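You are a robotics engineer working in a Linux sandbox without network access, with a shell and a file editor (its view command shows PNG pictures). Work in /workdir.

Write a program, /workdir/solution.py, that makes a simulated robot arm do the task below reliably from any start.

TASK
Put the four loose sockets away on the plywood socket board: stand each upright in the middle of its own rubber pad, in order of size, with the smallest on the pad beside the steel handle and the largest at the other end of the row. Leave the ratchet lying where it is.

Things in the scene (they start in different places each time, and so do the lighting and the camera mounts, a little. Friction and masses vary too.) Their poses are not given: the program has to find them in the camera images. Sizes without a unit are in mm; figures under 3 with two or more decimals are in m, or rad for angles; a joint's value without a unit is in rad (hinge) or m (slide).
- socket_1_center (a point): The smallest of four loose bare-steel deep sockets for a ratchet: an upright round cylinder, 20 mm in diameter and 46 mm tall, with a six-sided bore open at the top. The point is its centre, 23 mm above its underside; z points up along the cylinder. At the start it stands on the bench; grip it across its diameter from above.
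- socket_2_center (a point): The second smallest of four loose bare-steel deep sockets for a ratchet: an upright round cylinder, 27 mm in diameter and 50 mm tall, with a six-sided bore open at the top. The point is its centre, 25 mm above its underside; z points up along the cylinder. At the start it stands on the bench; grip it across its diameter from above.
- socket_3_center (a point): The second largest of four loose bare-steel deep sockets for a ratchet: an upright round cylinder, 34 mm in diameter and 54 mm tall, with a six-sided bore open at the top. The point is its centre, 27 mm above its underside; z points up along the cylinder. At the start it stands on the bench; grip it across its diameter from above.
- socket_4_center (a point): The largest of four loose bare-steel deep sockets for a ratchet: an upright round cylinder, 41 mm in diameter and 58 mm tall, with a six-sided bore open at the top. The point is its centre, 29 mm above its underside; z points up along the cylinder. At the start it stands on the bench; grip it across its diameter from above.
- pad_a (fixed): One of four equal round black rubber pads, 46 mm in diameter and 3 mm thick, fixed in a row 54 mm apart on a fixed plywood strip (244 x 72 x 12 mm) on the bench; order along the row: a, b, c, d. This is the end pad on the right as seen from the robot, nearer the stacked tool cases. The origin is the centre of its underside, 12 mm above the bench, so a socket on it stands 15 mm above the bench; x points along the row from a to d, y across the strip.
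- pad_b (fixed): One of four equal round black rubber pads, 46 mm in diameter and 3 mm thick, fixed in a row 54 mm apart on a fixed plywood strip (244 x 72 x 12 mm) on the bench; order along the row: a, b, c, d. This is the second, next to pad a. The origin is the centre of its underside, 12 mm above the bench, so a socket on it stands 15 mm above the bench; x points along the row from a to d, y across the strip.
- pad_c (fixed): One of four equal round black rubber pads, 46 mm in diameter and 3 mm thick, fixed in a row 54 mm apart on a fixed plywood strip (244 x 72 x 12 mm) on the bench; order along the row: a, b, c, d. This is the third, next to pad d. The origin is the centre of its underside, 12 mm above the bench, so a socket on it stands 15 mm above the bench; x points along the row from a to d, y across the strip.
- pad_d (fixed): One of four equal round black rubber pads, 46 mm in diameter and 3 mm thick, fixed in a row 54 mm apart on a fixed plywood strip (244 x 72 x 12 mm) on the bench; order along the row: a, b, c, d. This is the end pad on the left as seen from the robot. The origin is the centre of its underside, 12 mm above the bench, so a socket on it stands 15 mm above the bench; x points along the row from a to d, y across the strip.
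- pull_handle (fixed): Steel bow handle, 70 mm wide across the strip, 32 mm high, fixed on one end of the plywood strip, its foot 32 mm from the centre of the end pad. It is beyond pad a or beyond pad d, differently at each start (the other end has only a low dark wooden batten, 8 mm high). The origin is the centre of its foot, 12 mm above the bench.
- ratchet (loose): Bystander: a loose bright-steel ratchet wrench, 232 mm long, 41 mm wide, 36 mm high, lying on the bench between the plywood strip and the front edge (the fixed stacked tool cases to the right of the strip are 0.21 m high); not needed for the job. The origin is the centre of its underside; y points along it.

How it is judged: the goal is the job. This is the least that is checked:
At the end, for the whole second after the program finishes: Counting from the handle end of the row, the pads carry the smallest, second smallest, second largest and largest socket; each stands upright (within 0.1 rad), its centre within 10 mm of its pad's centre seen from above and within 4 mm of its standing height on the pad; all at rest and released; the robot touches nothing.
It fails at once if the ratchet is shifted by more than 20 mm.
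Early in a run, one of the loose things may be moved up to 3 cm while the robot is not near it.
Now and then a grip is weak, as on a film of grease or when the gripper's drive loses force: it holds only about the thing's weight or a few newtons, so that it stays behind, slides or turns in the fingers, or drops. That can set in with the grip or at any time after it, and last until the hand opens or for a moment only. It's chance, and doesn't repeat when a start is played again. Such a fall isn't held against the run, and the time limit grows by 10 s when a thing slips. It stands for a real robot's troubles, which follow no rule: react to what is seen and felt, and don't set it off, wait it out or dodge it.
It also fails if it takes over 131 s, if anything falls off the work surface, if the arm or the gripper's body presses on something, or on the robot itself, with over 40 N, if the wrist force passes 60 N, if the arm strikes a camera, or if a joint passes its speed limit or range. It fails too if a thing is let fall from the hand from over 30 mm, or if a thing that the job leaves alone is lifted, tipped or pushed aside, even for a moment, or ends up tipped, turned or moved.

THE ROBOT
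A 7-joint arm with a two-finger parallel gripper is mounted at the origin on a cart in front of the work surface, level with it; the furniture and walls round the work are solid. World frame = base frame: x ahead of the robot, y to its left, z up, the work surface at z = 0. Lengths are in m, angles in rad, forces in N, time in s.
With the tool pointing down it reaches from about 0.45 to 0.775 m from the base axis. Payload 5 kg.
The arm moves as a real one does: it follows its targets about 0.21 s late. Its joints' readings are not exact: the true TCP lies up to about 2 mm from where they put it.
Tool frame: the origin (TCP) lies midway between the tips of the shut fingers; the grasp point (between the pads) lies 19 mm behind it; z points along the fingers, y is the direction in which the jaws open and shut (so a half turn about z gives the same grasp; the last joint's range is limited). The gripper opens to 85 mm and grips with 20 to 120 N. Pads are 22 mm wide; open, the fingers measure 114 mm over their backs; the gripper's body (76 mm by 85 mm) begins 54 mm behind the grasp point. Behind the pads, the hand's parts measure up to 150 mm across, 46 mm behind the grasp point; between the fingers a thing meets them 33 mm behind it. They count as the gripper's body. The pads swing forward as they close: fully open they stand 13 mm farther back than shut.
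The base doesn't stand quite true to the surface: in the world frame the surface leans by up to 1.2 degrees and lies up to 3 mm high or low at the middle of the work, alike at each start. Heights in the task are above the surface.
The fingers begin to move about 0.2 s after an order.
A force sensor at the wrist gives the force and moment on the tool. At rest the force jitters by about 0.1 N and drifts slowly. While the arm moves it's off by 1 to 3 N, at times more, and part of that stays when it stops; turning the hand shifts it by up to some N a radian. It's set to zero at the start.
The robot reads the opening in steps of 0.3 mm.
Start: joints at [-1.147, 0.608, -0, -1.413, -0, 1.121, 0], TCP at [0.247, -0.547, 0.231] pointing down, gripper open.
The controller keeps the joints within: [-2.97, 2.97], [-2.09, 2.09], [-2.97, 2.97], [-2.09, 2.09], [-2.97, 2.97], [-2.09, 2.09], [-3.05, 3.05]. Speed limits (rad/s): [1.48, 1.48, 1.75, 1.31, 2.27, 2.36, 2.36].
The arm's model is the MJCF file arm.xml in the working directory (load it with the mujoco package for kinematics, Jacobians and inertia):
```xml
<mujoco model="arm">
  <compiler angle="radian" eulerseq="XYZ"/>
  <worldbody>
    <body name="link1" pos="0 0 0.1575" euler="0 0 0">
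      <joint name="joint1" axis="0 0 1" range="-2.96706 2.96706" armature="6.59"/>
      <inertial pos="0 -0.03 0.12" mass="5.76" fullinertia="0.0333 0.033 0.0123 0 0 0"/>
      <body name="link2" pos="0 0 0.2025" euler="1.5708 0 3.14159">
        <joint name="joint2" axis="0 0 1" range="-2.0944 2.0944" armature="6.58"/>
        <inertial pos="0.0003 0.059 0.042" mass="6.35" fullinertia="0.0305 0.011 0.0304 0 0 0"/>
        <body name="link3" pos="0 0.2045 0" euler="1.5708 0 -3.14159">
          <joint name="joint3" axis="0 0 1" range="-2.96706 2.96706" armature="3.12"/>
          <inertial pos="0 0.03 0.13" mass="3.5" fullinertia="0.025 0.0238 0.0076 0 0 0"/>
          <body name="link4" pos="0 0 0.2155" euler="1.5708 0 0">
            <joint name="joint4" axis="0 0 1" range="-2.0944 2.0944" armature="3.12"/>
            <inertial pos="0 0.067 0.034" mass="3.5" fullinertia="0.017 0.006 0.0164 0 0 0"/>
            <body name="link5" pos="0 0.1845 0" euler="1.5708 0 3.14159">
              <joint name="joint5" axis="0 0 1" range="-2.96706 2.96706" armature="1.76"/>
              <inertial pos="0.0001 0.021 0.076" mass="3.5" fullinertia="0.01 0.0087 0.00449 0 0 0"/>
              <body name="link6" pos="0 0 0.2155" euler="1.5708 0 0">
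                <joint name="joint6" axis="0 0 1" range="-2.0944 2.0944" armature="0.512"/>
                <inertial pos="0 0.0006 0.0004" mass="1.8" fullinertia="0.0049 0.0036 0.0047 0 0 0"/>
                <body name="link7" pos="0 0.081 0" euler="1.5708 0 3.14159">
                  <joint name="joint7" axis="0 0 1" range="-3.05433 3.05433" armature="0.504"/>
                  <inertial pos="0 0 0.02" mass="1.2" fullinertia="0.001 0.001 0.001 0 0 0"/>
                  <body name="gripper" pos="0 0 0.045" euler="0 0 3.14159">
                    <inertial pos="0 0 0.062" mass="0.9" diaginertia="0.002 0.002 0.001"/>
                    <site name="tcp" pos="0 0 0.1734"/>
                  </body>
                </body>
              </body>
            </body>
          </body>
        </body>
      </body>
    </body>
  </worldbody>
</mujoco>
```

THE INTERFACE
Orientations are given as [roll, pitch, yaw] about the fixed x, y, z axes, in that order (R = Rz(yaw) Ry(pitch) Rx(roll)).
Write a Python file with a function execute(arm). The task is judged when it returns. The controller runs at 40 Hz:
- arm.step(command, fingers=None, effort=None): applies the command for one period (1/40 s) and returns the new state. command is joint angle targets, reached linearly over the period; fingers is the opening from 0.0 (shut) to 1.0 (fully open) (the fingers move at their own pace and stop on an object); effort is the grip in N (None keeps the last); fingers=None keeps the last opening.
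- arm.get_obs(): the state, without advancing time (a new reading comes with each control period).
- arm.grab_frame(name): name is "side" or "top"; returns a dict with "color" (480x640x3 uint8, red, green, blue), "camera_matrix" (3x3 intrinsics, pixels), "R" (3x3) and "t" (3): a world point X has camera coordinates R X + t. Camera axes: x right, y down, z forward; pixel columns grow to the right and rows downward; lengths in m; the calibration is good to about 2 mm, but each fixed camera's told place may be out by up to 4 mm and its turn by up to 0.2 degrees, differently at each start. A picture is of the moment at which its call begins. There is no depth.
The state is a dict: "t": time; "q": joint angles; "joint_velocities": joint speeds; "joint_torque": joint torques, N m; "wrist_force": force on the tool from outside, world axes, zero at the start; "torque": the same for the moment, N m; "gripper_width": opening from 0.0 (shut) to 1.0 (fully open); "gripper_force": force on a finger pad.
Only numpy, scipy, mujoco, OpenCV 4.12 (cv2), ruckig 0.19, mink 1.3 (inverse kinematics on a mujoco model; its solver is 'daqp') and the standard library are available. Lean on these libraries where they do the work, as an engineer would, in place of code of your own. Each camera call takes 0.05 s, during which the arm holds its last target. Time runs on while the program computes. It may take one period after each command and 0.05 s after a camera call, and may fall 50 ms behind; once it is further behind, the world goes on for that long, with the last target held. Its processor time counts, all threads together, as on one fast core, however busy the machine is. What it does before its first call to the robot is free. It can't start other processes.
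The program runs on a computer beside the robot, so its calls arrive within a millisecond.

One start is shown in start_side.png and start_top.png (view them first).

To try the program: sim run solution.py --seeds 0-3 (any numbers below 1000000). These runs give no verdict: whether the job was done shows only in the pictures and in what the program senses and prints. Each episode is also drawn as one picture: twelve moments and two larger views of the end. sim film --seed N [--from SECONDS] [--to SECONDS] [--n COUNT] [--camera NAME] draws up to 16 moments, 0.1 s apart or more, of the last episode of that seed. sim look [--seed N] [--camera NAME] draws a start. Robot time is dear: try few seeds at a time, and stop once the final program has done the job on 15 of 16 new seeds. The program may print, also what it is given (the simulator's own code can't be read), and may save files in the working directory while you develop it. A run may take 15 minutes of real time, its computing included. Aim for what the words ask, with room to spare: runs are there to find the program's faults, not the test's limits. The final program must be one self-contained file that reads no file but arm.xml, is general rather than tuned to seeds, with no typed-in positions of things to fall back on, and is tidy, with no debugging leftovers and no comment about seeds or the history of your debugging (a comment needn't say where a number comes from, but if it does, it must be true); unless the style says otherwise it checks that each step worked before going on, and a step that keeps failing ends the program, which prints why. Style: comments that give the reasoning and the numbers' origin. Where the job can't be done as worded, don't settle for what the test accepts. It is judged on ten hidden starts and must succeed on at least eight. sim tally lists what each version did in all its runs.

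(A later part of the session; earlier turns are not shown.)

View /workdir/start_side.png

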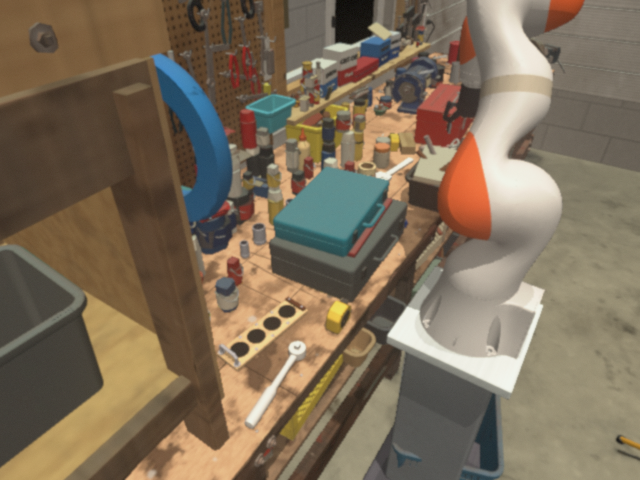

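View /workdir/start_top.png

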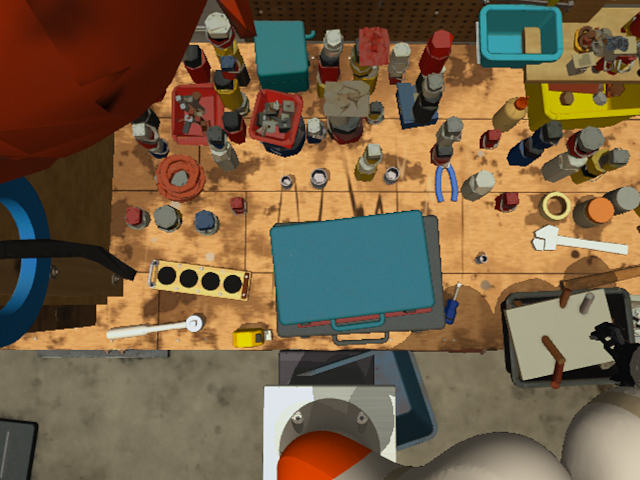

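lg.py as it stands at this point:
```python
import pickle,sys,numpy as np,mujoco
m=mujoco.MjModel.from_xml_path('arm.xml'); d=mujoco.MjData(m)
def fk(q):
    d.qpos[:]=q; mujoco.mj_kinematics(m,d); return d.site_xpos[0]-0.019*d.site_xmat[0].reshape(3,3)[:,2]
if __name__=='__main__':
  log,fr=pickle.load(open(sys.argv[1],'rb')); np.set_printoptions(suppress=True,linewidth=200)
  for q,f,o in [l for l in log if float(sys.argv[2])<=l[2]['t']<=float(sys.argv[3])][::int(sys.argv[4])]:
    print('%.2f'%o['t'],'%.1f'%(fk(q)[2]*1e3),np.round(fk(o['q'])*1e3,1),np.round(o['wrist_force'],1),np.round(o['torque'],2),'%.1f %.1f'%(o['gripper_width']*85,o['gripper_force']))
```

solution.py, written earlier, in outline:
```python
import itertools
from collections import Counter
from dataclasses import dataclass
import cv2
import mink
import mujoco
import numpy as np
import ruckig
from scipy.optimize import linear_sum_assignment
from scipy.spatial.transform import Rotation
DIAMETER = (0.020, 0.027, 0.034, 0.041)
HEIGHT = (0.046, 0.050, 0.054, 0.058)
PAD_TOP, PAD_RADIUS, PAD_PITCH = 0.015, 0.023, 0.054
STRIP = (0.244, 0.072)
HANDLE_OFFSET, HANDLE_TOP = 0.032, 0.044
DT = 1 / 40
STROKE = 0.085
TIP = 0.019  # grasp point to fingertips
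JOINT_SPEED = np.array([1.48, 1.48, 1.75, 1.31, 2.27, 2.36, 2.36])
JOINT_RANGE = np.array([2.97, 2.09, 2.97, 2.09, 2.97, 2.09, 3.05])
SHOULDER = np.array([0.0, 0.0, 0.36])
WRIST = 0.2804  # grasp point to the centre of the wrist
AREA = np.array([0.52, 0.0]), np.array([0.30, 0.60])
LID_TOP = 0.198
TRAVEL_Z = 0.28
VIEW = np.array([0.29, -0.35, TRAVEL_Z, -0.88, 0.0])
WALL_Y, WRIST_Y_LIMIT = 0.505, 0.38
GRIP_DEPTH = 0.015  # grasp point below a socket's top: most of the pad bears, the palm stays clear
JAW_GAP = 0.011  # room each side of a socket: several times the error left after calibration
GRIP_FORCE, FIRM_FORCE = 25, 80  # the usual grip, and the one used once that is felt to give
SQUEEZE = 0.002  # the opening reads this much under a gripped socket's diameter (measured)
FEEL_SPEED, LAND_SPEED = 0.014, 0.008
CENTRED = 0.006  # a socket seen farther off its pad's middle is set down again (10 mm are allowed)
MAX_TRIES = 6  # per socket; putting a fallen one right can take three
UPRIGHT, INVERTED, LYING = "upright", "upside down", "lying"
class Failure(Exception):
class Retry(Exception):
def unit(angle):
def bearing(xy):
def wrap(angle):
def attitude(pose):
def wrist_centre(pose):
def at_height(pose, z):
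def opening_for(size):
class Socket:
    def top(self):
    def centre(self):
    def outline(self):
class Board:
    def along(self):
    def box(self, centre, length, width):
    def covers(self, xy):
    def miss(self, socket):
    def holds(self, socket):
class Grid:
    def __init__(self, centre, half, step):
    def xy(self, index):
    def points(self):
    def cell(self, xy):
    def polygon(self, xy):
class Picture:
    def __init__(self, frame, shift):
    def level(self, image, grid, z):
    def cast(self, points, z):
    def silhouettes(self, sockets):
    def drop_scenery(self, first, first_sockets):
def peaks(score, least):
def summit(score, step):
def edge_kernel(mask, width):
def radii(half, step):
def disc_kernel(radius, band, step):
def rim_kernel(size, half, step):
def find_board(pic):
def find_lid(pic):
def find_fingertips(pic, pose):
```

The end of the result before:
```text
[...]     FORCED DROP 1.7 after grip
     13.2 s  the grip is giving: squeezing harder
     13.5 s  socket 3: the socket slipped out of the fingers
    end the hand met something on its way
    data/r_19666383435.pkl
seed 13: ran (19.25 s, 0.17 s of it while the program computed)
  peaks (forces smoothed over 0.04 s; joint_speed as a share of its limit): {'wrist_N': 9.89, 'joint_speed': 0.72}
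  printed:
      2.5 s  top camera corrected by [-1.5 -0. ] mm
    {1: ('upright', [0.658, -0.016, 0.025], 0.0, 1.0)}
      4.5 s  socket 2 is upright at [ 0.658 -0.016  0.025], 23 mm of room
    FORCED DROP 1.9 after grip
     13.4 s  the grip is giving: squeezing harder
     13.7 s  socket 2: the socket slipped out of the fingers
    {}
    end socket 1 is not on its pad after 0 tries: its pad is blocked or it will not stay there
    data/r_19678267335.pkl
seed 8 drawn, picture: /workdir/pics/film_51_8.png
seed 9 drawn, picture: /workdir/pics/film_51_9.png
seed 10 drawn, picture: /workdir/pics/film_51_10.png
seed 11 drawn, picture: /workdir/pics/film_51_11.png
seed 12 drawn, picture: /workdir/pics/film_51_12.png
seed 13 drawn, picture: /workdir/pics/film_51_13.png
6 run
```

```bash
cd /workdir; cat > tv7.py <<'E'
import pickle,sys
from solution import *
R=[]
for f in sys.argv[1:]:
    log,fr=pickle.load(open(f,'rb')); P=[Picture(x[2],(0,0)) for x in fr]; b=find_board(P[2]); S=find_at_start(P[2],b); p=P[-1]; p.drop_scenery(P[2],S.values())
    print([np.round(s,3) for s in steel_spots(p)])
    R.append(cv2.resize(np.hstack([fr[-1][2]['color'][140:380,100:420,::-1],np.dstack([(p.steel[140:380,100:420]*255).astype('u1')]*3)]),None,fx=2.6,fy=2.6,interpolation=cv2.INTER_CUBIC))
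cv2.imwrite('pics/a.png',np.vstack(R))
E
python tv7.py data/r_19646452462.pkl data/r_19678267335.pkl; python lg.py data/r_19642000209.pkl 13.1 13.7 1; sim film --seed 13 --from 13.2 --to 16 --n 12
```

View /workdir/pics/a.png

View /workdir/pics/film_51_10.png

```text
[array([0.644, 0.01 , 0.025]), array([ 0.66 , -0.184,  0.025]), array([ 0.484, -0.394,  0.025]), array([0.51 , 0.284, 0.025]), array([0.494, 0.304, 0.025])]
[array([ 0.66 , -0.172,  0.025]), array([0.676, 0.118, 0.025]), array([ 0.462, -0.394,  0.025]), array([0.742, 0.236, 0.025])]
13.11 280.0 [453.3  -6.6 280.2] [-0.5 -0.8 -0.1] [ 0.   -0.01 -0.  ] 10.8 0.0
13.13 280.3 [453.1   4.6 280.1] [-1.5 -1.   0.5] [-0.01  0.    0.  ] 7.0 0.0
13.16 280.3 [452.8  15.3 280.1] [-1.  11.3  0.2] [ 0.66 -0.03 -0.02] 3.2 0.0
13.18 280.3 [452.5  22.2 280.1] [-1.3 20.1 -0.1] [ 1.15  0.02 -0.02] 0.6 0.0
13.21 280.2 [452.3  23.3 280.1] [-0.9 10.9 -0.2] [ 0.66  0.03 -0.  ] 0.0 0.0
13.23 280.2 [452.2  21.  280.1] [-0.9  3.2 -0.2] [0.22 0.03 0.  ] 0.0 0.0
13.26 280.2 [452.2  17.4 280.1] [ 0.  -1.1 -0.4] [ 0.    0.02 -0.01] 0.0 0.0
13.28 280.1 [452.3  13.7 280.1] [ 0.  -1.4  0.4] [-0.06 -0.    0.  ] 0.0 0.0
13.31 280.1 [452.5  10.4 280.2] [ 0.2 -5.6 -0.1] [-0.27 -0.03  0.01] 0.0 0.0
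13.33 280.1 [452.5   8.7 280.2] [-0.1 -7.4 -0.2] [-0.38 -0.03  0.01] 0.0 0.0
picture: /workdir/pics/part_1_13.png
```

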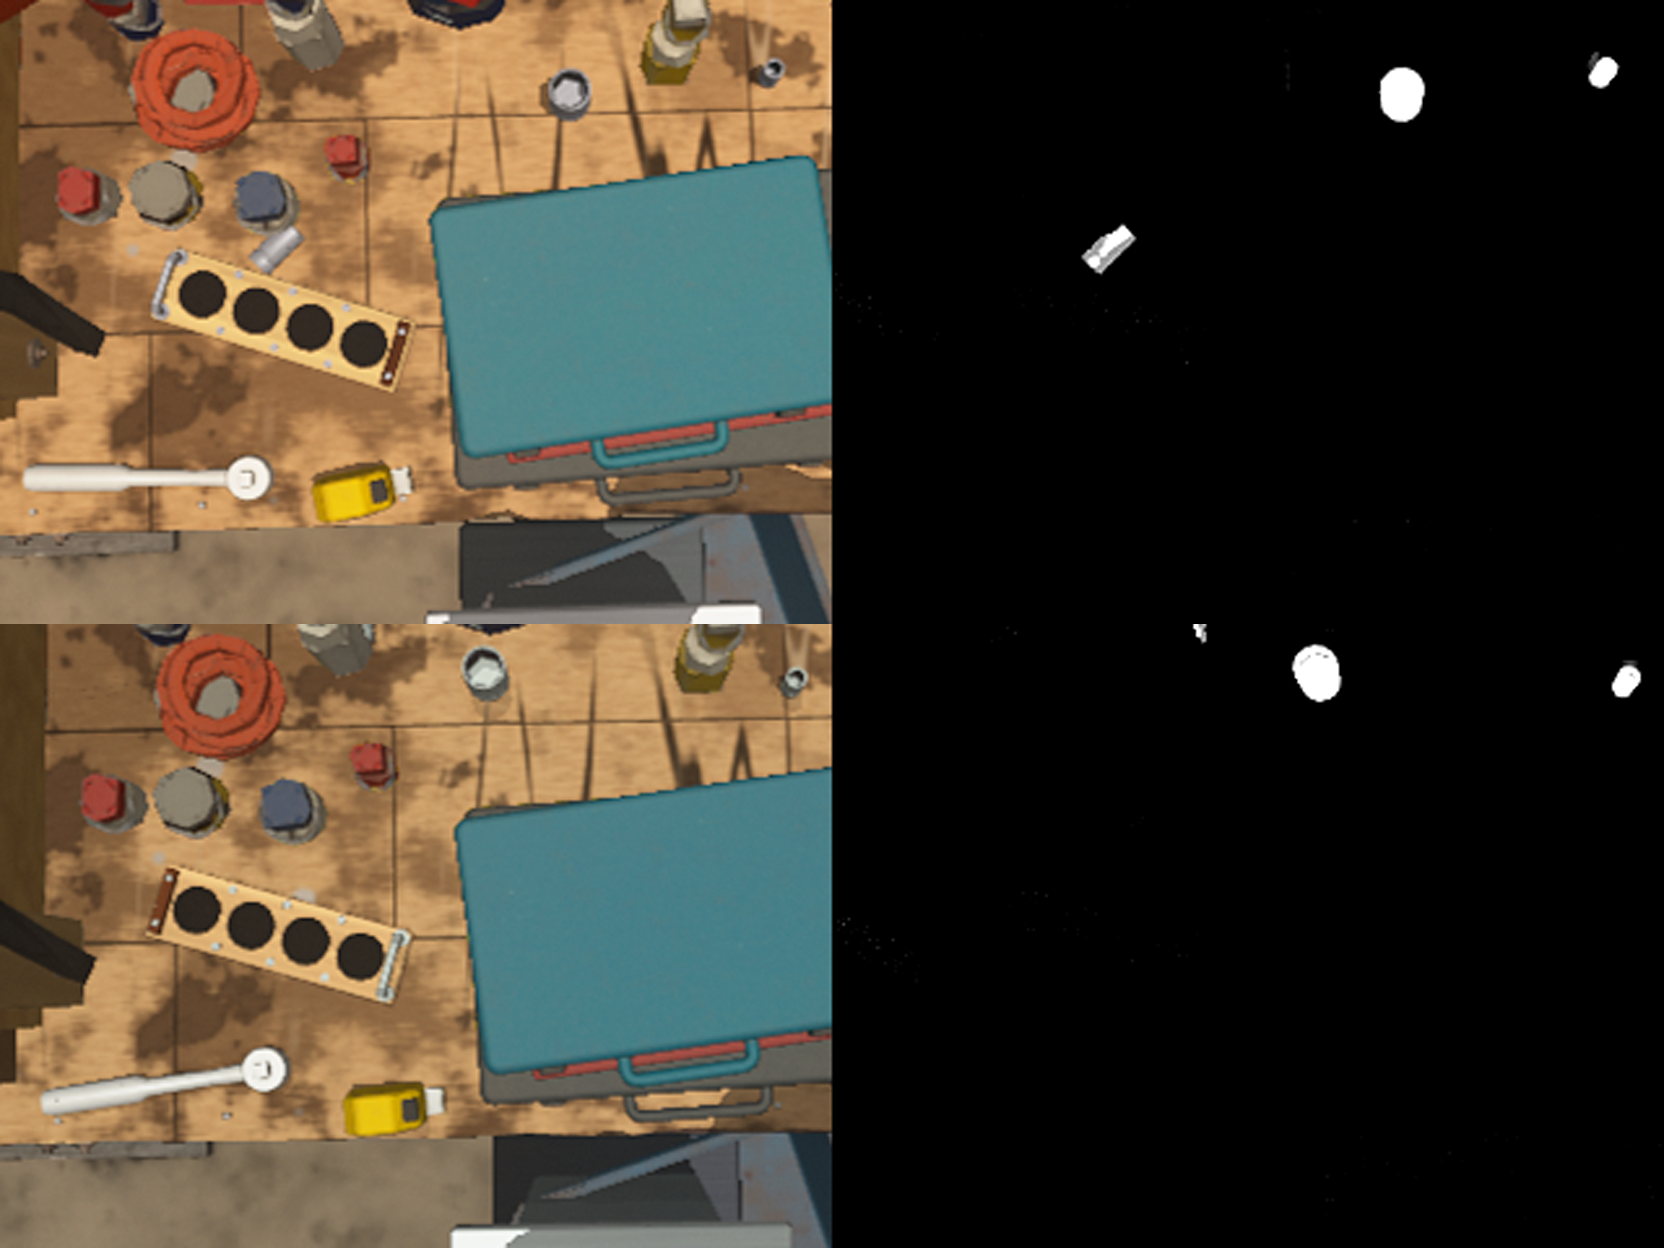

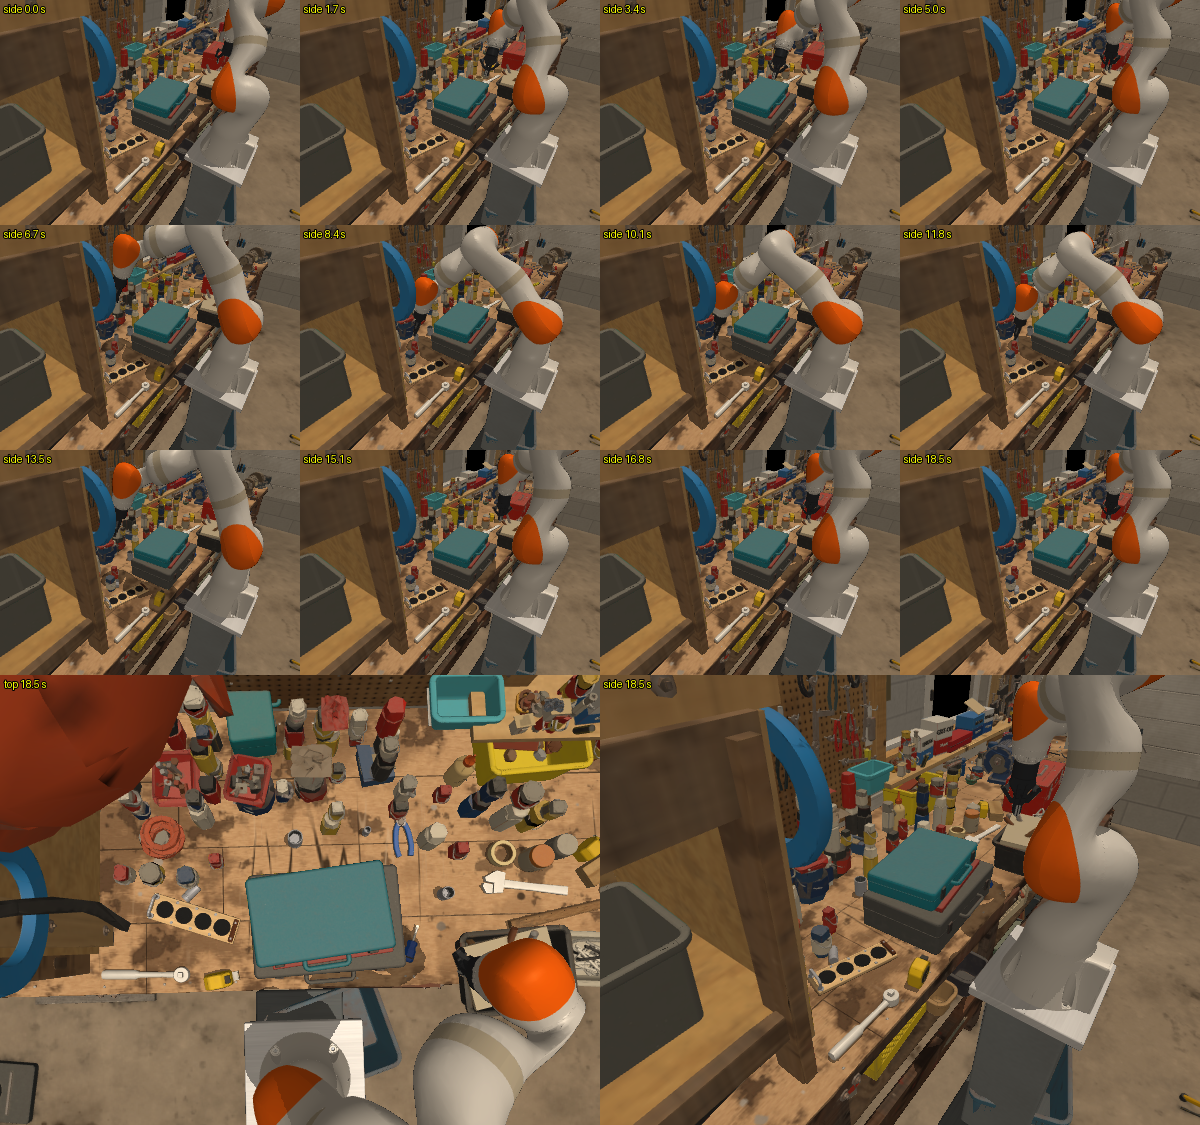

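```bash
cd /workdir; python lg.py data/r_19687917726.pkl 44.75 45.4 1 | cut -c1-120;  python lg.py data/r_19687917726.pkl 45.4 50.4 16; python lg.py data/r_19404750506.pkl 59.2 59.5 1
```

```text
44.75 280.0 [454.1 -76.8 276.7] [ 0.3 -0.7  0.9] [-0.09 -0.02  0.01] 18.0 26.7
44.77 280.0 [453.7 -74.3 277.4] [ 0.2 -1.3  0.4] [-0.1  -0.02  0.01] 18.0 26.7
44.80 280.0 [453.2 -71.3 277.9] [ 0.2 -1.2 -0.1] [-0.11 -0.01  0.02] 18.0 26.7
44.83 280.0 [452.7 -67.7 278.3] [-0.7 -0.4 -0.2] [-0.11 -0.02  0.01] 18.0 26.7
44.85 280.0 [452.  -63.6 278.7] [-1.2 -1.3 -0.3] [-0.11 -0.03  0.01] 18.3 19.6
44.88 280.0 [451.4 -59.  279. ] [-0.3 -1.5  0.1] [-0.11 -0.03  0.02] 18.3 9.9
44.90 280.0 [450.6 -53.8 279.2] [-1.  -0.5 -0.3] [-0.12 -0.02  0.01] 18.6 6.5
44.92 280.0 [449.7 -48.  279.4] [-0.9 -1.7 -0.2] [-0.12 -0.03  0.  ] 18.6 6.4
44.95 280.0 [448.8 -41.6 279.5] [-0.8 -1.9 -0.9] [-0.12 -0.02  0.02] 18.6 5.8
44.98 280.0 [447.8 -34.6 279.6] [-0.2 -1.6 -0.8] [-0.11 -0.01  0.01] 18.6 5.6
45.00 280.0 [446.7 -27.1 279.7] [-0.2 -1.2 -0.4] [-0.11 -0.02  0.02] 16.9 78.0
45.02 280.0 [445.5 -19.  279.8] [-1.  -0.8 -0.2] [-0.11 -0.02  0.01] 16.9 78.0
45.05 280.0 [444.3 -10.4 279.8] [-0.7 -0.   0.3] [-0.09 -0.02  0.01] 16.9 78.0
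45.08 280.0 [442.9  -1.3 279.9] [-0.4 -0.3 -0.7] [-0.07 -0.02  0.02] 16.9 78.0
45.10 280.0 [441.5   8.1 279.9] [-0.5 -0.5 -1. ] [-0.07 -0.02 -0.  ] 16.9 78.0
45.12 280.0 [440.1  17.8 279.9] [ 0.4 -0.2 -1.8] [-0.06 -0.01  0.01] 16.9 78.0
45.15 280.0 [438.6  27.9 280. ] [ 0.6 -0.1 -0.9] [-0.04 -0.02  0.01] 16.9 78.0
45.17 280.0 [437.   38.1 280. ] [ 0.3  0.8 -0. ] [-0.03 -0.02  0.02] 16.9 78.0
45.20 280.0 [435.5  48.5 280. ] [ 0.5  0.6 -0.4] [-0.02 -0.02  0.01] 16.9 78.0
45.23 280.0 [433.9  58.9 280. ] [-0.5 -0.6 -0.8] [-0.01 -0.01  0.01] 16.9 78.0
45.25 280.0 [432.2  69.6 280. ] [ 0.1 -0.2 -0.4] [-0.02 -0.01  0.01] 16.9 78.0
45.27 280.0 [430.4  80.2 280. ] [ 0.3 -0.6 -1.5] [-0.01 -0.    0.01] 16.9 78.0
45.30 280.0 [428.7  91.  280. ] [-0.6  0.8 -1.4] [ 0.   -0.    0.02] 16.9 78.0
45.33 280.0 [427.  101.7 280. ] [ 0.6  1.6 -1.4] [0.01 0.   0.01] 16.9 78.0
45.35 280.0 [425.3 112.3 280. ] [ 0.4  1.1 -0.9] [ 0.03 -0.01  0.01] 16.9 78.0
45.38 280.0 [423.5 122.8 280. ] [-0.7  1.9 -1.3] [0.04 0.   0.01] 16.9 78.0
45.40 280.0 [421.7 133.  280. ] [-1.3  2.2 -0.5] [ 0.05 -0.    0.01] 16.9 78.0
45.40 280.0 [421.7 133.  280. ] [-1.3  2.2 -0.5] [ 0.05 -0.    0.01] 16.9 78.0
45.80 266.2 [402.1 235.4 278.7] [-1.   2.6  0.7] [0.09 0.01 0.02] 16.9 78.0
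46.20 139.2 [401.1 245.8 207.2] [ 0.4  0.4 -0.4] [ 0.01 -0.01  0.02] 16.9 78.0
46.60 82.0 [400.2 245.6  98. ] [ 0.4  1.8 -1.5] [ 0.01 -0.01  0.02] 16.9 78.0
47.00 82.0 [399.8 245.3  82.4] [ 0.   0.9 -0.7] [ 0.01 -0.01  0.01] 16.9 78.0
47.40 77.0 [399.8 245.4  79.6] [-0.3  1.  -0.7] [-0.   -0.01  0.02] 16.9 78.0
47.80 71.4 [399.8 245.4  74.1] [-0.4  0.7 -0.6] [ 0.   -0.    0.02] 16.9 78.0
48.20 65.8 [399.8 245.4  68.5] [-0.5  0.7 -0.7] [ 0.   -0.    0.01] 16.9 78.0
48.60 60.2 [399.8 245.3  62.9] [-0.3  0.7 -1. ] [ 0.   -0.    0.01] 16.9 78.0
49.00 54.6 [399.8 245.3  57.3] [-0.2  0.2 -0.7] [ 0.01 -0.    0.02] 16.9 78.0
49.40 51.7 [399.8 245.3  53. ] [-0.4  1.1 -0.3] [-0.   -0.01  0.02] 16.9 78.0
49.80 51.8 [399.8 245.4  50.1] [-3.2 -0.7 21.5] [-0.38  0.73  0.02] 16.9 80.8
50.20 50.2 [399.8 245.3  50.3] [-0.4  0.9  0.3] [ 0.   -0.    0.02] 37.5 0.0
59.22 258.0 [453.8 -64.3 256. ] [ 0.4  0.4 -1.3] [ 0.23 -0.04 -0.  ] 24.7 26.5
59.24 258.0 [453.8 -64.2 256.1] [ 0.1 -0.7 -1.5] [ 0.18 -0.04 -0.  ] 24.7 26.5
59.27 258.0 [453.8 -64.3 256. ] [ 0.1  0.  -1.7] [ 0.15 -0.04 -0.  ] 24.7 26.3
59.29 258.0 [453.7 -64.2 256. ] [ 0.1 -0.1 -0.7] [ 0.12 -0.03 -0.01] 25.3 8.9
59.32 258.0 [453.8 -64.2 256.1] [-0.4  0.  -0.3] [ 0.09 -0.03 -0.01] 25.3 8.2
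59.34 258.0 [453.8 -64.2 256.1] [-0.3  0.1 -2.1] [ 0.21 -0.06 -0.  ] 24.1 31.6
59.37 258.0 [453.7 -64.2 256. ] [-0.3 -0.  -0.8] [ 0.01 -0.02  0.  ] 22.4 80.5
59.39 258.0 [453.8 -64.2 256.1] [ 0.4  0.2 -1.1] [-0.01 -0.02 -0.  ] 22.4 80.1
59.42 258.0 [453.7 -64.2 256.1] [ 0.1  0.6 -0.7] [-0.04 -0.03 -0.01] 22.4 80.1
59.44 258.0 [453.8 -64.2 256.1] [ 0.1 -0.1 -0.6] [-0.08 -0.03 -0.  ] 22.4 80.1
59.47 258.0 [453.8 -64.2 256. ] [ 0.1 -0.5 -0.1] [-0.12 -0.03  0.  ] 22.4 80.1
59.49 258.0 [453.8 -64.1 256. ] [-0.2 -0.1 -0.1] [-0.15 -0.02  0.01] 22.4 80.1
```

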